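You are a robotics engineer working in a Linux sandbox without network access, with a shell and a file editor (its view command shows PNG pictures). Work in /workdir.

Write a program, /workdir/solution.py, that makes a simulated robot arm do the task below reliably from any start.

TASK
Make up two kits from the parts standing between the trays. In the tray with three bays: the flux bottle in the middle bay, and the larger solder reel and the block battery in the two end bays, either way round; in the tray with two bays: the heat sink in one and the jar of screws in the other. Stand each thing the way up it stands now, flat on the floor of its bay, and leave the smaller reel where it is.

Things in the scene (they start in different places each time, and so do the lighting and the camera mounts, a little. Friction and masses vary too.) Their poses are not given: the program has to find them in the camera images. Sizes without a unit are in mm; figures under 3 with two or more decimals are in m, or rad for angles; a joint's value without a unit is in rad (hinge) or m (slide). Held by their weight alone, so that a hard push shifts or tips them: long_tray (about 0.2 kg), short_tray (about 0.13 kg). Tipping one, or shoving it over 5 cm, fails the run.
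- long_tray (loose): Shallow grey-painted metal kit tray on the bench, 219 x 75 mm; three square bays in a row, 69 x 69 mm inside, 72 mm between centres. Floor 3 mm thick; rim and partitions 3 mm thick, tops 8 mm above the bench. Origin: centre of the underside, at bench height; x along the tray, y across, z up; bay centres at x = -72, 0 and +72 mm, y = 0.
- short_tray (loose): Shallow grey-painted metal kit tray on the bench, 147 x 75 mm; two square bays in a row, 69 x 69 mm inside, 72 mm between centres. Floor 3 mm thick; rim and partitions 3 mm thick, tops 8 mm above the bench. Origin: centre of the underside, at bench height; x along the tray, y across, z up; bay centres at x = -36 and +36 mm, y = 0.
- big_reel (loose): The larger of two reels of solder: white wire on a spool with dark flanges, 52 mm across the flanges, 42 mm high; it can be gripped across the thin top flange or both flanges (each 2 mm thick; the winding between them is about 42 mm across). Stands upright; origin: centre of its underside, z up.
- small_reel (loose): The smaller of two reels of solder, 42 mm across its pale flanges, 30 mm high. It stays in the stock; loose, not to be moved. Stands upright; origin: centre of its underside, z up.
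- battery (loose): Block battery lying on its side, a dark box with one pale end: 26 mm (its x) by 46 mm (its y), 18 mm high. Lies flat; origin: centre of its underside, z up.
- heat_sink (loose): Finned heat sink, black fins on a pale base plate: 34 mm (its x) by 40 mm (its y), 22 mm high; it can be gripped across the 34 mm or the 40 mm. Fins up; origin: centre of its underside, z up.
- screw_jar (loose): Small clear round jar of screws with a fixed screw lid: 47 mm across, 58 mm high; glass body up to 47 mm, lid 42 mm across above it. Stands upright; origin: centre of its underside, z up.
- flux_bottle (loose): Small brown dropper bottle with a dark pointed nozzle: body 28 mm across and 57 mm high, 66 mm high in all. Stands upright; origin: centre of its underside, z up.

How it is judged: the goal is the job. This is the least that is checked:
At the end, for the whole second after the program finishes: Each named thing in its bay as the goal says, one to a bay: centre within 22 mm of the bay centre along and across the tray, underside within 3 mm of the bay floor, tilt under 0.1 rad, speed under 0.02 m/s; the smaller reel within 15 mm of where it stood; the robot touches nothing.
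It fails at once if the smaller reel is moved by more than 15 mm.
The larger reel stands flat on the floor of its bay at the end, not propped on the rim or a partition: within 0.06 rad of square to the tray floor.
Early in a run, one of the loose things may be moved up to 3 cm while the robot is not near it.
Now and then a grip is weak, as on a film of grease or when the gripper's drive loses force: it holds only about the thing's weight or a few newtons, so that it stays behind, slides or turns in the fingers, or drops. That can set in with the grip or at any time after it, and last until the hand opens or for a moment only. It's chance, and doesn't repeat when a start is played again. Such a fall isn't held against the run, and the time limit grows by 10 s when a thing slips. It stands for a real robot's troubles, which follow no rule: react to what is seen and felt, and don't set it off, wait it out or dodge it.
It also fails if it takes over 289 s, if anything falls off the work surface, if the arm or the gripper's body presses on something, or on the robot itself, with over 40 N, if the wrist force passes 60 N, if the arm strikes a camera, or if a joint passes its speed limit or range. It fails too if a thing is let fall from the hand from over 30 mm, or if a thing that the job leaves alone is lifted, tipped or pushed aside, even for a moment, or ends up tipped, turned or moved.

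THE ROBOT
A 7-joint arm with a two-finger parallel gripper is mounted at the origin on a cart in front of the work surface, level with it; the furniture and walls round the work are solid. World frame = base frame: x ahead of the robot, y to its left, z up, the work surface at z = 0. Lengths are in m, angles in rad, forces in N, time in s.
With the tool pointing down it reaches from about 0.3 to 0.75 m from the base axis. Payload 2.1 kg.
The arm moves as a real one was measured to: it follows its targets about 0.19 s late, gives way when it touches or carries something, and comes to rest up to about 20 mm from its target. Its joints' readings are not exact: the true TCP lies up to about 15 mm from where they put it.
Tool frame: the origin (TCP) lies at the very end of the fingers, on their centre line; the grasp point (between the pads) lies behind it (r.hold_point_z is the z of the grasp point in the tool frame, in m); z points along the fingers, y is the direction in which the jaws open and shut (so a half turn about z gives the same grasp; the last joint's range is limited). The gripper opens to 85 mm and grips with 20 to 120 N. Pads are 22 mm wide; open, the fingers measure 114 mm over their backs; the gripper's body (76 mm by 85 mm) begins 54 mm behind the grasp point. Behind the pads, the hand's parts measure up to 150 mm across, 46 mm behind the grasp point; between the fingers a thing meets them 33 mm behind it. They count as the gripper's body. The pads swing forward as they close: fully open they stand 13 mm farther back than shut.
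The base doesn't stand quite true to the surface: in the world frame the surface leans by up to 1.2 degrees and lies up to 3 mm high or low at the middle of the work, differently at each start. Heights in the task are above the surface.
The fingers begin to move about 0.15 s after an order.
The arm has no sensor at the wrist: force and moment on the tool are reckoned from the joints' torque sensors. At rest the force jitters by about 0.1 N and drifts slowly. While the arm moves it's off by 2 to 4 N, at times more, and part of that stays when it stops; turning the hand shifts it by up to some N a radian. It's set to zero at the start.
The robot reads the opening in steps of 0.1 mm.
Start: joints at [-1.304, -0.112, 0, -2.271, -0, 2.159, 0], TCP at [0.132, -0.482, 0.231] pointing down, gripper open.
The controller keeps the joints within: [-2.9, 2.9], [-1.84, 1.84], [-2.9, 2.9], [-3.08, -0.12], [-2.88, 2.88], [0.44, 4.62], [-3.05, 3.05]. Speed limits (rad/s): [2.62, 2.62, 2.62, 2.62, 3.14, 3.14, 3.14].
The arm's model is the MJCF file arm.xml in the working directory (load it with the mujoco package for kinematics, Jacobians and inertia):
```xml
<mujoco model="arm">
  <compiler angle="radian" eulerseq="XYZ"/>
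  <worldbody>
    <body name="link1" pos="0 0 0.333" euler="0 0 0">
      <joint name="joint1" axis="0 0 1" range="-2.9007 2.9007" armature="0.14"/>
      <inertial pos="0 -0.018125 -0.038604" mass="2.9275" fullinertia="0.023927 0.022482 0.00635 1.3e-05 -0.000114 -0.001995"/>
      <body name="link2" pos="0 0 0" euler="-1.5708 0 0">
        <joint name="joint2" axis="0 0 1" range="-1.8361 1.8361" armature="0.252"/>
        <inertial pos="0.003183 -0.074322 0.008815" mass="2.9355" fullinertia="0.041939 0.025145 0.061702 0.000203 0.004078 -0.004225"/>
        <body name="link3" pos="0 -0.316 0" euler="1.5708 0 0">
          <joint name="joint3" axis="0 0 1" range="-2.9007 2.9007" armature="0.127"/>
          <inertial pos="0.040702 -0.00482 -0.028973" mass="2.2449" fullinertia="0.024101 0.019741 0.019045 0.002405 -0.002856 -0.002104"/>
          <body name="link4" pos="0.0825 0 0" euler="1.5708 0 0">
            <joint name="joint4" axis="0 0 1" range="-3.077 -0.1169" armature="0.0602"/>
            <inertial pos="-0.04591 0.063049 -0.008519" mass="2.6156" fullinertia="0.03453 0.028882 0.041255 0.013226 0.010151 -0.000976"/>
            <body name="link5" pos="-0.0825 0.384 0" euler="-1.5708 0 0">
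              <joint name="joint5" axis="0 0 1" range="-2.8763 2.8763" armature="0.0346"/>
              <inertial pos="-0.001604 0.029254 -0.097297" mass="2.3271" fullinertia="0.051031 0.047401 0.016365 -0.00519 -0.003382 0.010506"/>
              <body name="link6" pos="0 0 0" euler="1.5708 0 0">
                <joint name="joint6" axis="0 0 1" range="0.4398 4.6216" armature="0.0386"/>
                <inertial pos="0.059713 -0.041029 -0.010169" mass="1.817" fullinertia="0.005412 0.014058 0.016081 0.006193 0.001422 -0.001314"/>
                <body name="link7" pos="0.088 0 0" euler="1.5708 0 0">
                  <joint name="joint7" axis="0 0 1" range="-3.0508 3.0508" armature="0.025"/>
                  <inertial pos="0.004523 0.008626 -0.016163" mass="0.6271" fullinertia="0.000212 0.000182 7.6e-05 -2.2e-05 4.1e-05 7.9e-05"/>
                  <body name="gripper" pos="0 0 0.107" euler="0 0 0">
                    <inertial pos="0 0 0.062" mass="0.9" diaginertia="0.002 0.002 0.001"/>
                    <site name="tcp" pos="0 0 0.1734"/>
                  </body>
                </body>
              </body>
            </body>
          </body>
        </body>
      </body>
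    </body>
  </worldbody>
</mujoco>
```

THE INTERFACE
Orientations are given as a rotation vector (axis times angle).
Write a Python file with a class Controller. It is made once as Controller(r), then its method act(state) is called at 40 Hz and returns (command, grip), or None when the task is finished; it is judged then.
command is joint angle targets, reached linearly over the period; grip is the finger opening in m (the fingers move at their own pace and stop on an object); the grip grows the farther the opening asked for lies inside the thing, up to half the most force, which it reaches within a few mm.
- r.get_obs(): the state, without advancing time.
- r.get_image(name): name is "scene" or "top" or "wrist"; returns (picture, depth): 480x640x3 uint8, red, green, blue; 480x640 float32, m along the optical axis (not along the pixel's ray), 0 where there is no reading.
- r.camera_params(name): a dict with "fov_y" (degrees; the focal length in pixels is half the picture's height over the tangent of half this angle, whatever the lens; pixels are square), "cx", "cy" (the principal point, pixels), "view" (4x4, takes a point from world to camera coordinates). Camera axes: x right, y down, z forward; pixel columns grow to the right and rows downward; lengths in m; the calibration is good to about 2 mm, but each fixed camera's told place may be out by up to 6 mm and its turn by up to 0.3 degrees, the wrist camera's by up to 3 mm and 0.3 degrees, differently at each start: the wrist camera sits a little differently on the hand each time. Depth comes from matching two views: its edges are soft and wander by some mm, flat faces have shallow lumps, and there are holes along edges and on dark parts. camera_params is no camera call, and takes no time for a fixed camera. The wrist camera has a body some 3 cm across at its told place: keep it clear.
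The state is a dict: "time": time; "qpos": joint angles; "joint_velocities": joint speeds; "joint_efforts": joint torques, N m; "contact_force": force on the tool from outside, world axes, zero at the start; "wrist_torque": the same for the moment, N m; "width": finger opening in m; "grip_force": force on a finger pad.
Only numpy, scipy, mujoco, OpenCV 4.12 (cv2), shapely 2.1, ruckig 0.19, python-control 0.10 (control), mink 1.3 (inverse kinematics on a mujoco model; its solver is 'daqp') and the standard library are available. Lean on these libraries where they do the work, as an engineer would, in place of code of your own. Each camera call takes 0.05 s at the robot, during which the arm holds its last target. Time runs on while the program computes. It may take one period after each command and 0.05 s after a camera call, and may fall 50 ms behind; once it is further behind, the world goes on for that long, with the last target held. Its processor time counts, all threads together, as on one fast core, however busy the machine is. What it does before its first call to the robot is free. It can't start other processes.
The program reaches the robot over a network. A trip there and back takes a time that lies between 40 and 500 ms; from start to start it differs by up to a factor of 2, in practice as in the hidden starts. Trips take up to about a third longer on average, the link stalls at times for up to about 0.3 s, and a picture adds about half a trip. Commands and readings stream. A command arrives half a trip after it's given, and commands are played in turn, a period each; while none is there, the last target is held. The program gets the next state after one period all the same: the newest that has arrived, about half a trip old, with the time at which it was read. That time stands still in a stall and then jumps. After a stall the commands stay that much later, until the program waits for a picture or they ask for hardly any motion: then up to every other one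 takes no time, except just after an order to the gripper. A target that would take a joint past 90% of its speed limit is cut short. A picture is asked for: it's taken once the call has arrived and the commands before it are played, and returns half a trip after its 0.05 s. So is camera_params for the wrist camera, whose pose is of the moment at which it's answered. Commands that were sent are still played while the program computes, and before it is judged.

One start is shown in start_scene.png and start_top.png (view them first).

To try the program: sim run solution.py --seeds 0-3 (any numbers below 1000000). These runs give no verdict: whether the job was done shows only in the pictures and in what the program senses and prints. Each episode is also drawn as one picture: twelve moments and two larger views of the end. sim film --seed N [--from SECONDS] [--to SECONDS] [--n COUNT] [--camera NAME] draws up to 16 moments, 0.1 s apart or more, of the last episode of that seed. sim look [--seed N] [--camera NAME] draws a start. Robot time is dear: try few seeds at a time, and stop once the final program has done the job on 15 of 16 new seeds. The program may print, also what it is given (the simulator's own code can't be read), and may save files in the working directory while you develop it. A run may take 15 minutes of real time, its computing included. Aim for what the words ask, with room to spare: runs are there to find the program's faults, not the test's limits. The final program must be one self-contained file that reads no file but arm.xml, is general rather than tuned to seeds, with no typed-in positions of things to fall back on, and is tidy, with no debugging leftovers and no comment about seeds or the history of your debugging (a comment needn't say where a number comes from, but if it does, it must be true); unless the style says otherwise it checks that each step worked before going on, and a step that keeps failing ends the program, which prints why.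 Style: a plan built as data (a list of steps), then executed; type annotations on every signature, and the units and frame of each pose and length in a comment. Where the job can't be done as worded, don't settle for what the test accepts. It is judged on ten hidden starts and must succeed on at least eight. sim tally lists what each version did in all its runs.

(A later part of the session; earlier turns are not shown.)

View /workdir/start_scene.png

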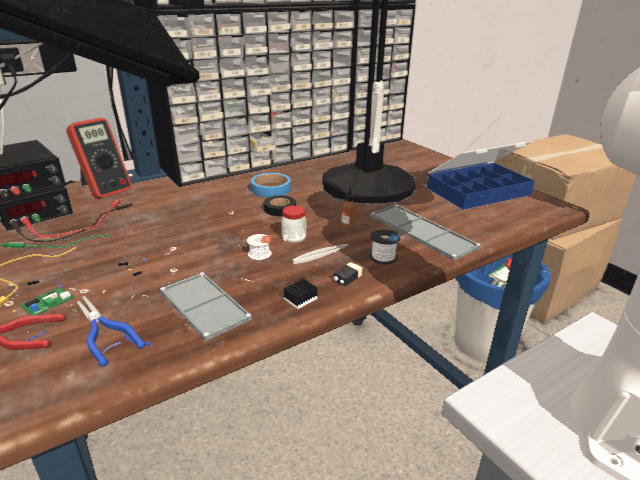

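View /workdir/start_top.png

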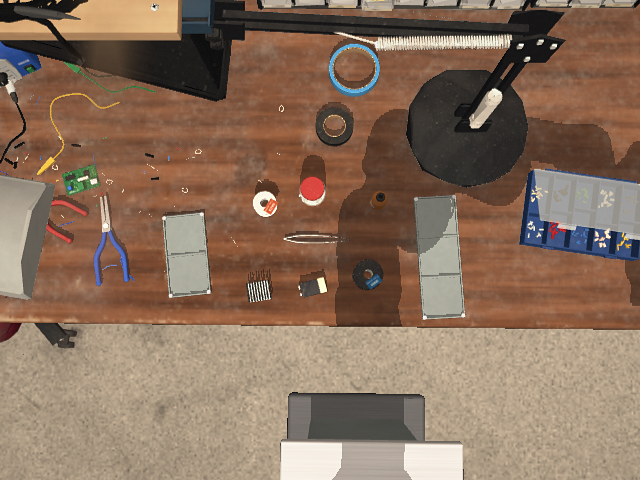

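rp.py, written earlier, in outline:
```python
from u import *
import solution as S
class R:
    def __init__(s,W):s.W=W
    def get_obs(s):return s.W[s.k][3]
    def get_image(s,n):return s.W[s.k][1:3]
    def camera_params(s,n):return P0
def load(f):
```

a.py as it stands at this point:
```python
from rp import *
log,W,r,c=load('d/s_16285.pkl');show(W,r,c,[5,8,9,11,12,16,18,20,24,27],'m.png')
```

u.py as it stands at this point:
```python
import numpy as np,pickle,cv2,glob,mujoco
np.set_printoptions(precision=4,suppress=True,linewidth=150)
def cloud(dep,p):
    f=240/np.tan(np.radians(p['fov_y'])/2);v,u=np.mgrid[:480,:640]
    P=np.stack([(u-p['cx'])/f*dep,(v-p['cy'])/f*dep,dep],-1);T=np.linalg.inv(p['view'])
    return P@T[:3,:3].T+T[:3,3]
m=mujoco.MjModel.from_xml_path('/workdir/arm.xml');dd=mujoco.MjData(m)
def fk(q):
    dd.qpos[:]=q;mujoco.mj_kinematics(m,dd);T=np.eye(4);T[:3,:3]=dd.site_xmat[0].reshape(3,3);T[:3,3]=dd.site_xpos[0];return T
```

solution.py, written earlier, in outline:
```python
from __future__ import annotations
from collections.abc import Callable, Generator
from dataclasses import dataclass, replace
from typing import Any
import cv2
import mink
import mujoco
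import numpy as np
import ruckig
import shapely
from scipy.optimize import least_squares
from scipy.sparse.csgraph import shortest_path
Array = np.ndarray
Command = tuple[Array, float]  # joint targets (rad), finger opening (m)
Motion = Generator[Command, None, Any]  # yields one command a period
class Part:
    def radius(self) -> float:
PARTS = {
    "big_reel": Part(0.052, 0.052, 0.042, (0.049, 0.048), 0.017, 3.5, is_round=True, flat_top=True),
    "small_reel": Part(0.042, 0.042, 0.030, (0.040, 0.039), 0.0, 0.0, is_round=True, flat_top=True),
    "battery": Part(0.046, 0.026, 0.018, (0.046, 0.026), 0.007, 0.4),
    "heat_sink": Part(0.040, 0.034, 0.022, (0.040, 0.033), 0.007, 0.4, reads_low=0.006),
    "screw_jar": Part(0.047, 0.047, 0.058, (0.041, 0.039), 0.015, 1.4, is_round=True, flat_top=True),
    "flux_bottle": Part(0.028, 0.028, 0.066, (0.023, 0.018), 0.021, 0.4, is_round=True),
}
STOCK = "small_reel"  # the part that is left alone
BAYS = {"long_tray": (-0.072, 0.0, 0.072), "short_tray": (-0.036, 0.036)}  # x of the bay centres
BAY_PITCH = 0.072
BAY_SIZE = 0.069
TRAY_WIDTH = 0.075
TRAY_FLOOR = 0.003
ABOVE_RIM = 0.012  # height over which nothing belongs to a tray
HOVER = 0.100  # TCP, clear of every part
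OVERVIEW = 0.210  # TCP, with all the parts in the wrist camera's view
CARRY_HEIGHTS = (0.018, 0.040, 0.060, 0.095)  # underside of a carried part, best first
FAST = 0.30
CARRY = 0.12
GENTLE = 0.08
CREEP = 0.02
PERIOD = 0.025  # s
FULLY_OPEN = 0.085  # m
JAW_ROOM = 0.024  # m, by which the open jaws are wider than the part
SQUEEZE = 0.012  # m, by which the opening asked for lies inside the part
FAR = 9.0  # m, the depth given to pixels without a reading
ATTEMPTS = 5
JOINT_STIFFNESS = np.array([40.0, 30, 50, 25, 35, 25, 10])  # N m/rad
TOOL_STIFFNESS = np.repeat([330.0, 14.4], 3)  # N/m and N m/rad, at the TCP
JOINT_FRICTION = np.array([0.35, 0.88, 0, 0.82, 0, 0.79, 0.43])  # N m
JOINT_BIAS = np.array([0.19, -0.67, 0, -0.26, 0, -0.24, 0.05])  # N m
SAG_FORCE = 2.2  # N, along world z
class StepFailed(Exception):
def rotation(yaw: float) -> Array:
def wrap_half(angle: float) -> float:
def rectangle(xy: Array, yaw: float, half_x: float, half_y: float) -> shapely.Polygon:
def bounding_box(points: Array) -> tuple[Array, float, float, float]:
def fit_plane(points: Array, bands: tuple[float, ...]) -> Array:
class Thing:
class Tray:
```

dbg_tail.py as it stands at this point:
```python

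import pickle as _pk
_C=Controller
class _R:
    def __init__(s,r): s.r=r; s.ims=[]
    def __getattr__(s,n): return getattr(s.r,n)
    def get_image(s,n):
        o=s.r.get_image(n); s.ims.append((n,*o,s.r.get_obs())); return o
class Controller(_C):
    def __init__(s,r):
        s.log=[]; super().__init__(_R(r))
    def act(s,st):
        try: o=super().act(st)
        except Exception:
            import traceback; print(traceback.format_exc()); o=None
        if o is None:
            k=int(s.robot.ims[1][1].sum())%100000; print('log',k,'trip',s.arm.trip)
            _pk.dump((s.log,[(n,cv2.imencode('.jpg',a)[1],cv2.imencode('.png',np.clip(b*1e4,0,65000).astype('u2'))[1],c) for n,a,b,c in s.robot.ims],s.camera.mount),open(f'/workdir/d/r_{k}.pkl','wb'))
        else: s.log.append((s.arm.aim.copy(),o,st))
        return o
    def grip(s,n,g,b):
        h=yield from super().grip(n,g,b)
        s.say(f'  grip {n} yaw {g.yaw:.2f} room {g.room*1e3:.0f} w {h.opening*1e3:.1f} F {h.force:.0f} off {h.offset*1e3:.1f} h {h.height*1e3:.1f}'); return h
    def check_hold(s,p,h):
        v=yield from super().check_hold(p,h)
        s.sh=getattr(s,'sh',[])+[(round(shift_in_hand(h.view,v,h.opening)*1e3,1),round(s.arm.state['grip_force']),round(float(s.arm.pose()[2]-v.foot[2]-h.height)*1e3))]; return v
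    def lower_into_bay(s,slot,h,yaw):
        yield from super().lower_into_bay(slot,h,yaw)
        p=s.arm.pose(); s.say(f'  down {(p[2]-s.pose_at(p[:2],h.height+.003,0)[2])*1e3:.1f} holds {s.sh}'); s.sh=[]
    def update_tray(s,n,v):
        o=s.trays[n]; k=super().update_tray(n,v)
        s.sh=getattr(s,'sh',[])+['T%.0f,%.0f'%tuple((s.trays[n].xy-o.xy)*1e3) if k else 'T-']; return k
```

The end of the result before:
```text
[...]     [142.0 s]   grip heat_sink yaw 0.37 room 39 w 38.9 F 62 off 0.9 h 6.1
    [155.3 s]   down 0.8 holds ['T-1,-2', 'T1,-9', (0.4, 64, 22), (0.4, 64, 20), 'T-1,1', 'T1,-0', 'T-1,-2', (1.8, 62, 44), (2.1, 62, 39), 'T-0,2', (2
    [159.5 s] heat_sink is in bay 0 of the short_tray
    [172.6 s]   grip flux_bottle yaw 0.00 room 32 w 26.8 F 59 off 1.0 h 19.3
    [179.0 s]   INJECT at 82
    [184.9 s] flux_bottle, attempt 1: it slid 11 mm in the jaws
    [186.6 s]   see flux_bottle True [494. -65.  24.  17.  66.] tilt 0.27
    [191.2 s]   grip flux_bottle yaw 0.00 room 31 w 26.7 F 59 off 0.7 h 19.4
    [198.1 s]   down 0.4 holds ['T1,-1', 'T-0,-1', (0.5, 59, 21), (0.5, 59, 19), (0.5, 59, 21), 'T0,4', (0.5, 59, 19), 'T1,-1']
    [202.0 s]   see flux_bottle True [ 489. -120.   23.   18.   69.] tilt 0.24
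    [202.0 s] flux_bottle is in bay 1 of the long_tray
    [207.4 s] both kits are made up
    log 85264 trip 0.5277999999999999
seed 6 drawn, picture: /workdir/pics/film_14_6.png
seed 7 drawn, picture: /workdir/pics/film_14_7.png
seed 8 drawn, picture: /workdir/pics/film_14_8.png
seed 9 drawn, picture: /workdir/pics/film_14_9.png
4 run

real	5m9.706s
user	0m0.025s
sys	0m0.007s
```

```bash
cd /workdir; cat > a.py <<'E'
from rp import *
import matplotlib.pyplot as plt, shapely
TP=pickle.load(open(sorted(glob.glob('d/p0*'))[0],'rb'))['top'][2]
fig,ax=plt.subplots(4,2,figsize=(18,20));ax=ax.ravel();scenes=[]
for a,k in zip(ax,[45349,35789,12290,53017,33304,2407,21850,85264]):
    log,W,r,c=load(f'd/r_{k}.pkl');c.arm.move=lambda *a:iter(())
    r.k=1;v=c.camera.view([])
    # rough trays from the overview
    fl=(v.height>.002)&(v.height<.009)&v.solid&~v.hidden&(v.xy[...,0]<.62)
    n,lab,st,_=cv2.connectedComponentsWithStats(cv2.morphologyEx(fl.astype('u1'),cv2.MORPH_OPEN,np.ones((21,21))))
    B=sorted([S.bounding_box(v.xy[lab==i]) for i in np.argsort(-st[:,4])[1:3]],key=lambda b:-b[2])
    c.trays={n:S.Tray(S.BAYS[n],b[0],b[1]) for n,b in zip(S.BAYS,B)}
    for r.k in range(1,5):
        list(c.overview())
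        if len(c.parts)==6:break
    c.clutter=[t for t in c.strays if not any(t.outline.intersects(p.outline) for p in c.parts.values())]
    scenes.append((c.trays,c.parts,c.clutter));print(k,r.k)
pickle.dump(scenes,open('d/scenes.pkl','wb'))
E
cat > pl.py <<'E'
from rp import *
import matplotlib.pyplot as plt, shapely,time
from dataclasses import replace
log,W,r,c=load('d/r_2407.pkl')
fig,ax=plt.subplots(4,2,figsize=(18,20))
for a,(c.trays,c.parts,c.clutter) in zip(ax.ravel(),pickle.load(open('d/scenes.pkl','rb'))):
    for t in [*c.parts.values(),*c.clutter]: a.plot(*shapely.get_coordinates(t.outline).T[::-1],'k')
    for n,t in c.parts.items(): a.text(t.xy[1],t.xy[0],n)
    for t in c.trays.values(): a.plot(*shapely.get_coordinates(t.outline()).T[::-1],'k')
    t0=time.time();plan=c.build_plan();print(round(time.time()-t0,2));P=dict(c.parts)
    for s in plan[:5]:
        s=s.slots[0];g=S.choose_grasp(S.PARTS[s.part],P[s.part],c.others(s.part,P));h,st=c.route(s,g,P)
        a.plot(st[:,1],st[:,0],'o-',label=f'{s.part} {h} {g.room:.3f}');b=c.trays[s.tray].bay(s.bay);P[s.part]=replace(P[s.part],xy=b,outline=shapely.Point(b).buffer(S.PARTS[s.part].radius))
    a.legend();a.set_xlim(.4,-.2);a.set_ylim(.35,.7);a.set_aspect(1)
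plt.tight_layout();plt.savefig('m.png',dpi=90)
E
python a.py; python pl.py
for s in $(seq 20 49); do sim look --seed $s --camera top >/dev/null; done
python - <<'E'
from u import *
import solution as S
TP=pickle.load(open(sorted(glob.glob('d/p0*'))[0],'rb'))['top'][2]
T=np.linalg.inv(TP['view']);dep=(-T[2,3]/(S.pixel_rays(TP)@T[2,:3])).astype('f4')
for f in sorted(glob.glob('pics/look_*')):
    t=S.find_trays(cv2.imread(f)[...,::-1].copy(),dep,TP);print(f[10:-4],[(k[0],(v.xy*1e3).round().tolist(),round(float(v.yaw),2)) for k,v in t.items()])
E
```

View /workdir/m.png

```text
45349 1
35789 3
12290 3
53017 1
33304 1
2407 1
21850 1
85264 1
0.14
0.11
0.1
0.14
0.12
0.12
0.12
0.12
1 [('l', [474.0, -120.0], 0.11), ('s', [478.0, 341.0], -0.03)]
10 [('s', [468.0, -112.0], 0.09), ('l', [473.0, 321.0], -0.08)]
11 [('s', [426.0, -120.0], -0.11), ('l', [437.0, 311.0], -0.15)]
12 [('s', [467.0, 333.0], -0.14), ('l', [447.0, -122.0], -0.12)]
13 [('l', [461.0, -123.0], 0.01), ('s', [459.0, 325.0], 0.12)]
14 [('l', [458.0, 328.0], -0.15), ('s', [437.0, -95.0], -0.13)]
15 [('l', [435.0, -112.0], 0.0), ('s', [446.0, 296.0], 0.02)]
16 [('l', [483.0, 334.0], -0.15), ('s', [97.0, -48.0], 1.55)]
17 [('l', [468.0, -137.0], -0.03), ('s', [473.0, 298.0], -0.12)]
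18 [('s', [450.0, -120.0], 0.04), ('l', [469.0, 307.0], -0.07)]
19 [('l', [458.0, 308.0], 0.01), ('s', [458.0, -118.0], -0.09)]
2 [('l', [462.0, 302.0], -0.09), ('s', [473.0, -119.0], -0.09)]
20 [('l', [474.0, -97.0], -0.08), ('s', [486.0, 319.0], -0.12)]
21 [('l', [468.0, 348.0], -0.11), ('s', [455.0, -112.0], 0.12)]
22 [('l', [439.0, 309.0], -0.08), ('s', [432.0, -142.0], -0.05)]
23 [('l', [474.0, 303.0], -0.01), ('s', [470.0, -119.0], -0.12)]
24 [('s', [476.0, 305.0], -0.11), ('l', [463.0, -128.0], -0.03)]
25 [('l', [456.0, -100.0], -0.05), ('s', [453.0, 326.0], 0.02)]
26 [('l', [437.0, -143.0], -0.07), ('s', [439.0, 301.0], -0.01)]
27 [('l', [462.0, 328.0], 0.04), ('s', [476.0, -116.0], 0.1)]
28 [('l', [443.0, -137.0], 0.09), ('s', [460.0, 316.0], 0.07)]
29 [('l', [443.0, 296.0], -0.04), ('s', [447.0, -140.0], 0.08)]
3 [('l', [460.0, -134.0], 0.02), ('s', [462.0, 297.0], -0.09)]
30 [('l', [437.0, -131.0], 0.01), ('s', [461.0, 312.0], -0.14)]
31 [('l', [450.0, 299.0], 0.0), ('s', [450.0, -151.0], -0.02)]
32 [('s', [474.0, 300.0], -0.07), ('l', [474.0, -129.0], -0.05)]
33 [('l', [447.0, -133.0], -0.14), ('s', [468.0, 304.0], -0.09)]
34 [('l', [455.0, 324.0], 0.05), ('s', [442.0, -129.0], 0.01)]
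35 [('l', [458.0, 318.0], -0.01), ('s', [425.0, -104.0], -0.02)]
36 [('l', [471.0, 294.0], 0.08), ('s', [457.0, 621.0], -0.0)]
37 [('l', [454.0, 293.0], 0.1), ('s', [453.0, -125.0], -0.02)]
38 [('l', [449.0, 319.0], 0.06), ('s', [445.0, -112.0], 0.02)]
39 [('l', [483.0, 286.0], 0.02), ('s', [483.0, -153.0], 0.06)]
4 [('l', [446.0, 325.0], -0.1), ('s', [443.0, -123.0], -0.06)]
40 [('l', [470.0, 312.0], -0.09), ('s', [480.0, -146.0], 0.09)]
41 [('l', [442.0, 310.0], 0.03), ('s', [449.0, -116.0], 0.02)]
42 [('l', [463.0, 305.0], -0.03), ('s', [446.0, -151.0], 0.08)]
5 [('s', [786.0, 368.0], 1.39), ('l', [449.0, -125.0], -0.05)]
6 [('l', [480.0, 311.0], -0.08), ('s', [472.0, -114.0], -0.07)]
7 [('l', [469.0, -95.0], -0.06), ('s', [477.0, 352.0], 0.07)]
8 [('l', [449.0, 335.0], 0.07), ('s', [464.0, -121.0], -0.02)]
9 [('l', [461.0, -127.0], 0.04), ('s', [477.0, 287.0], 0.06)]
```

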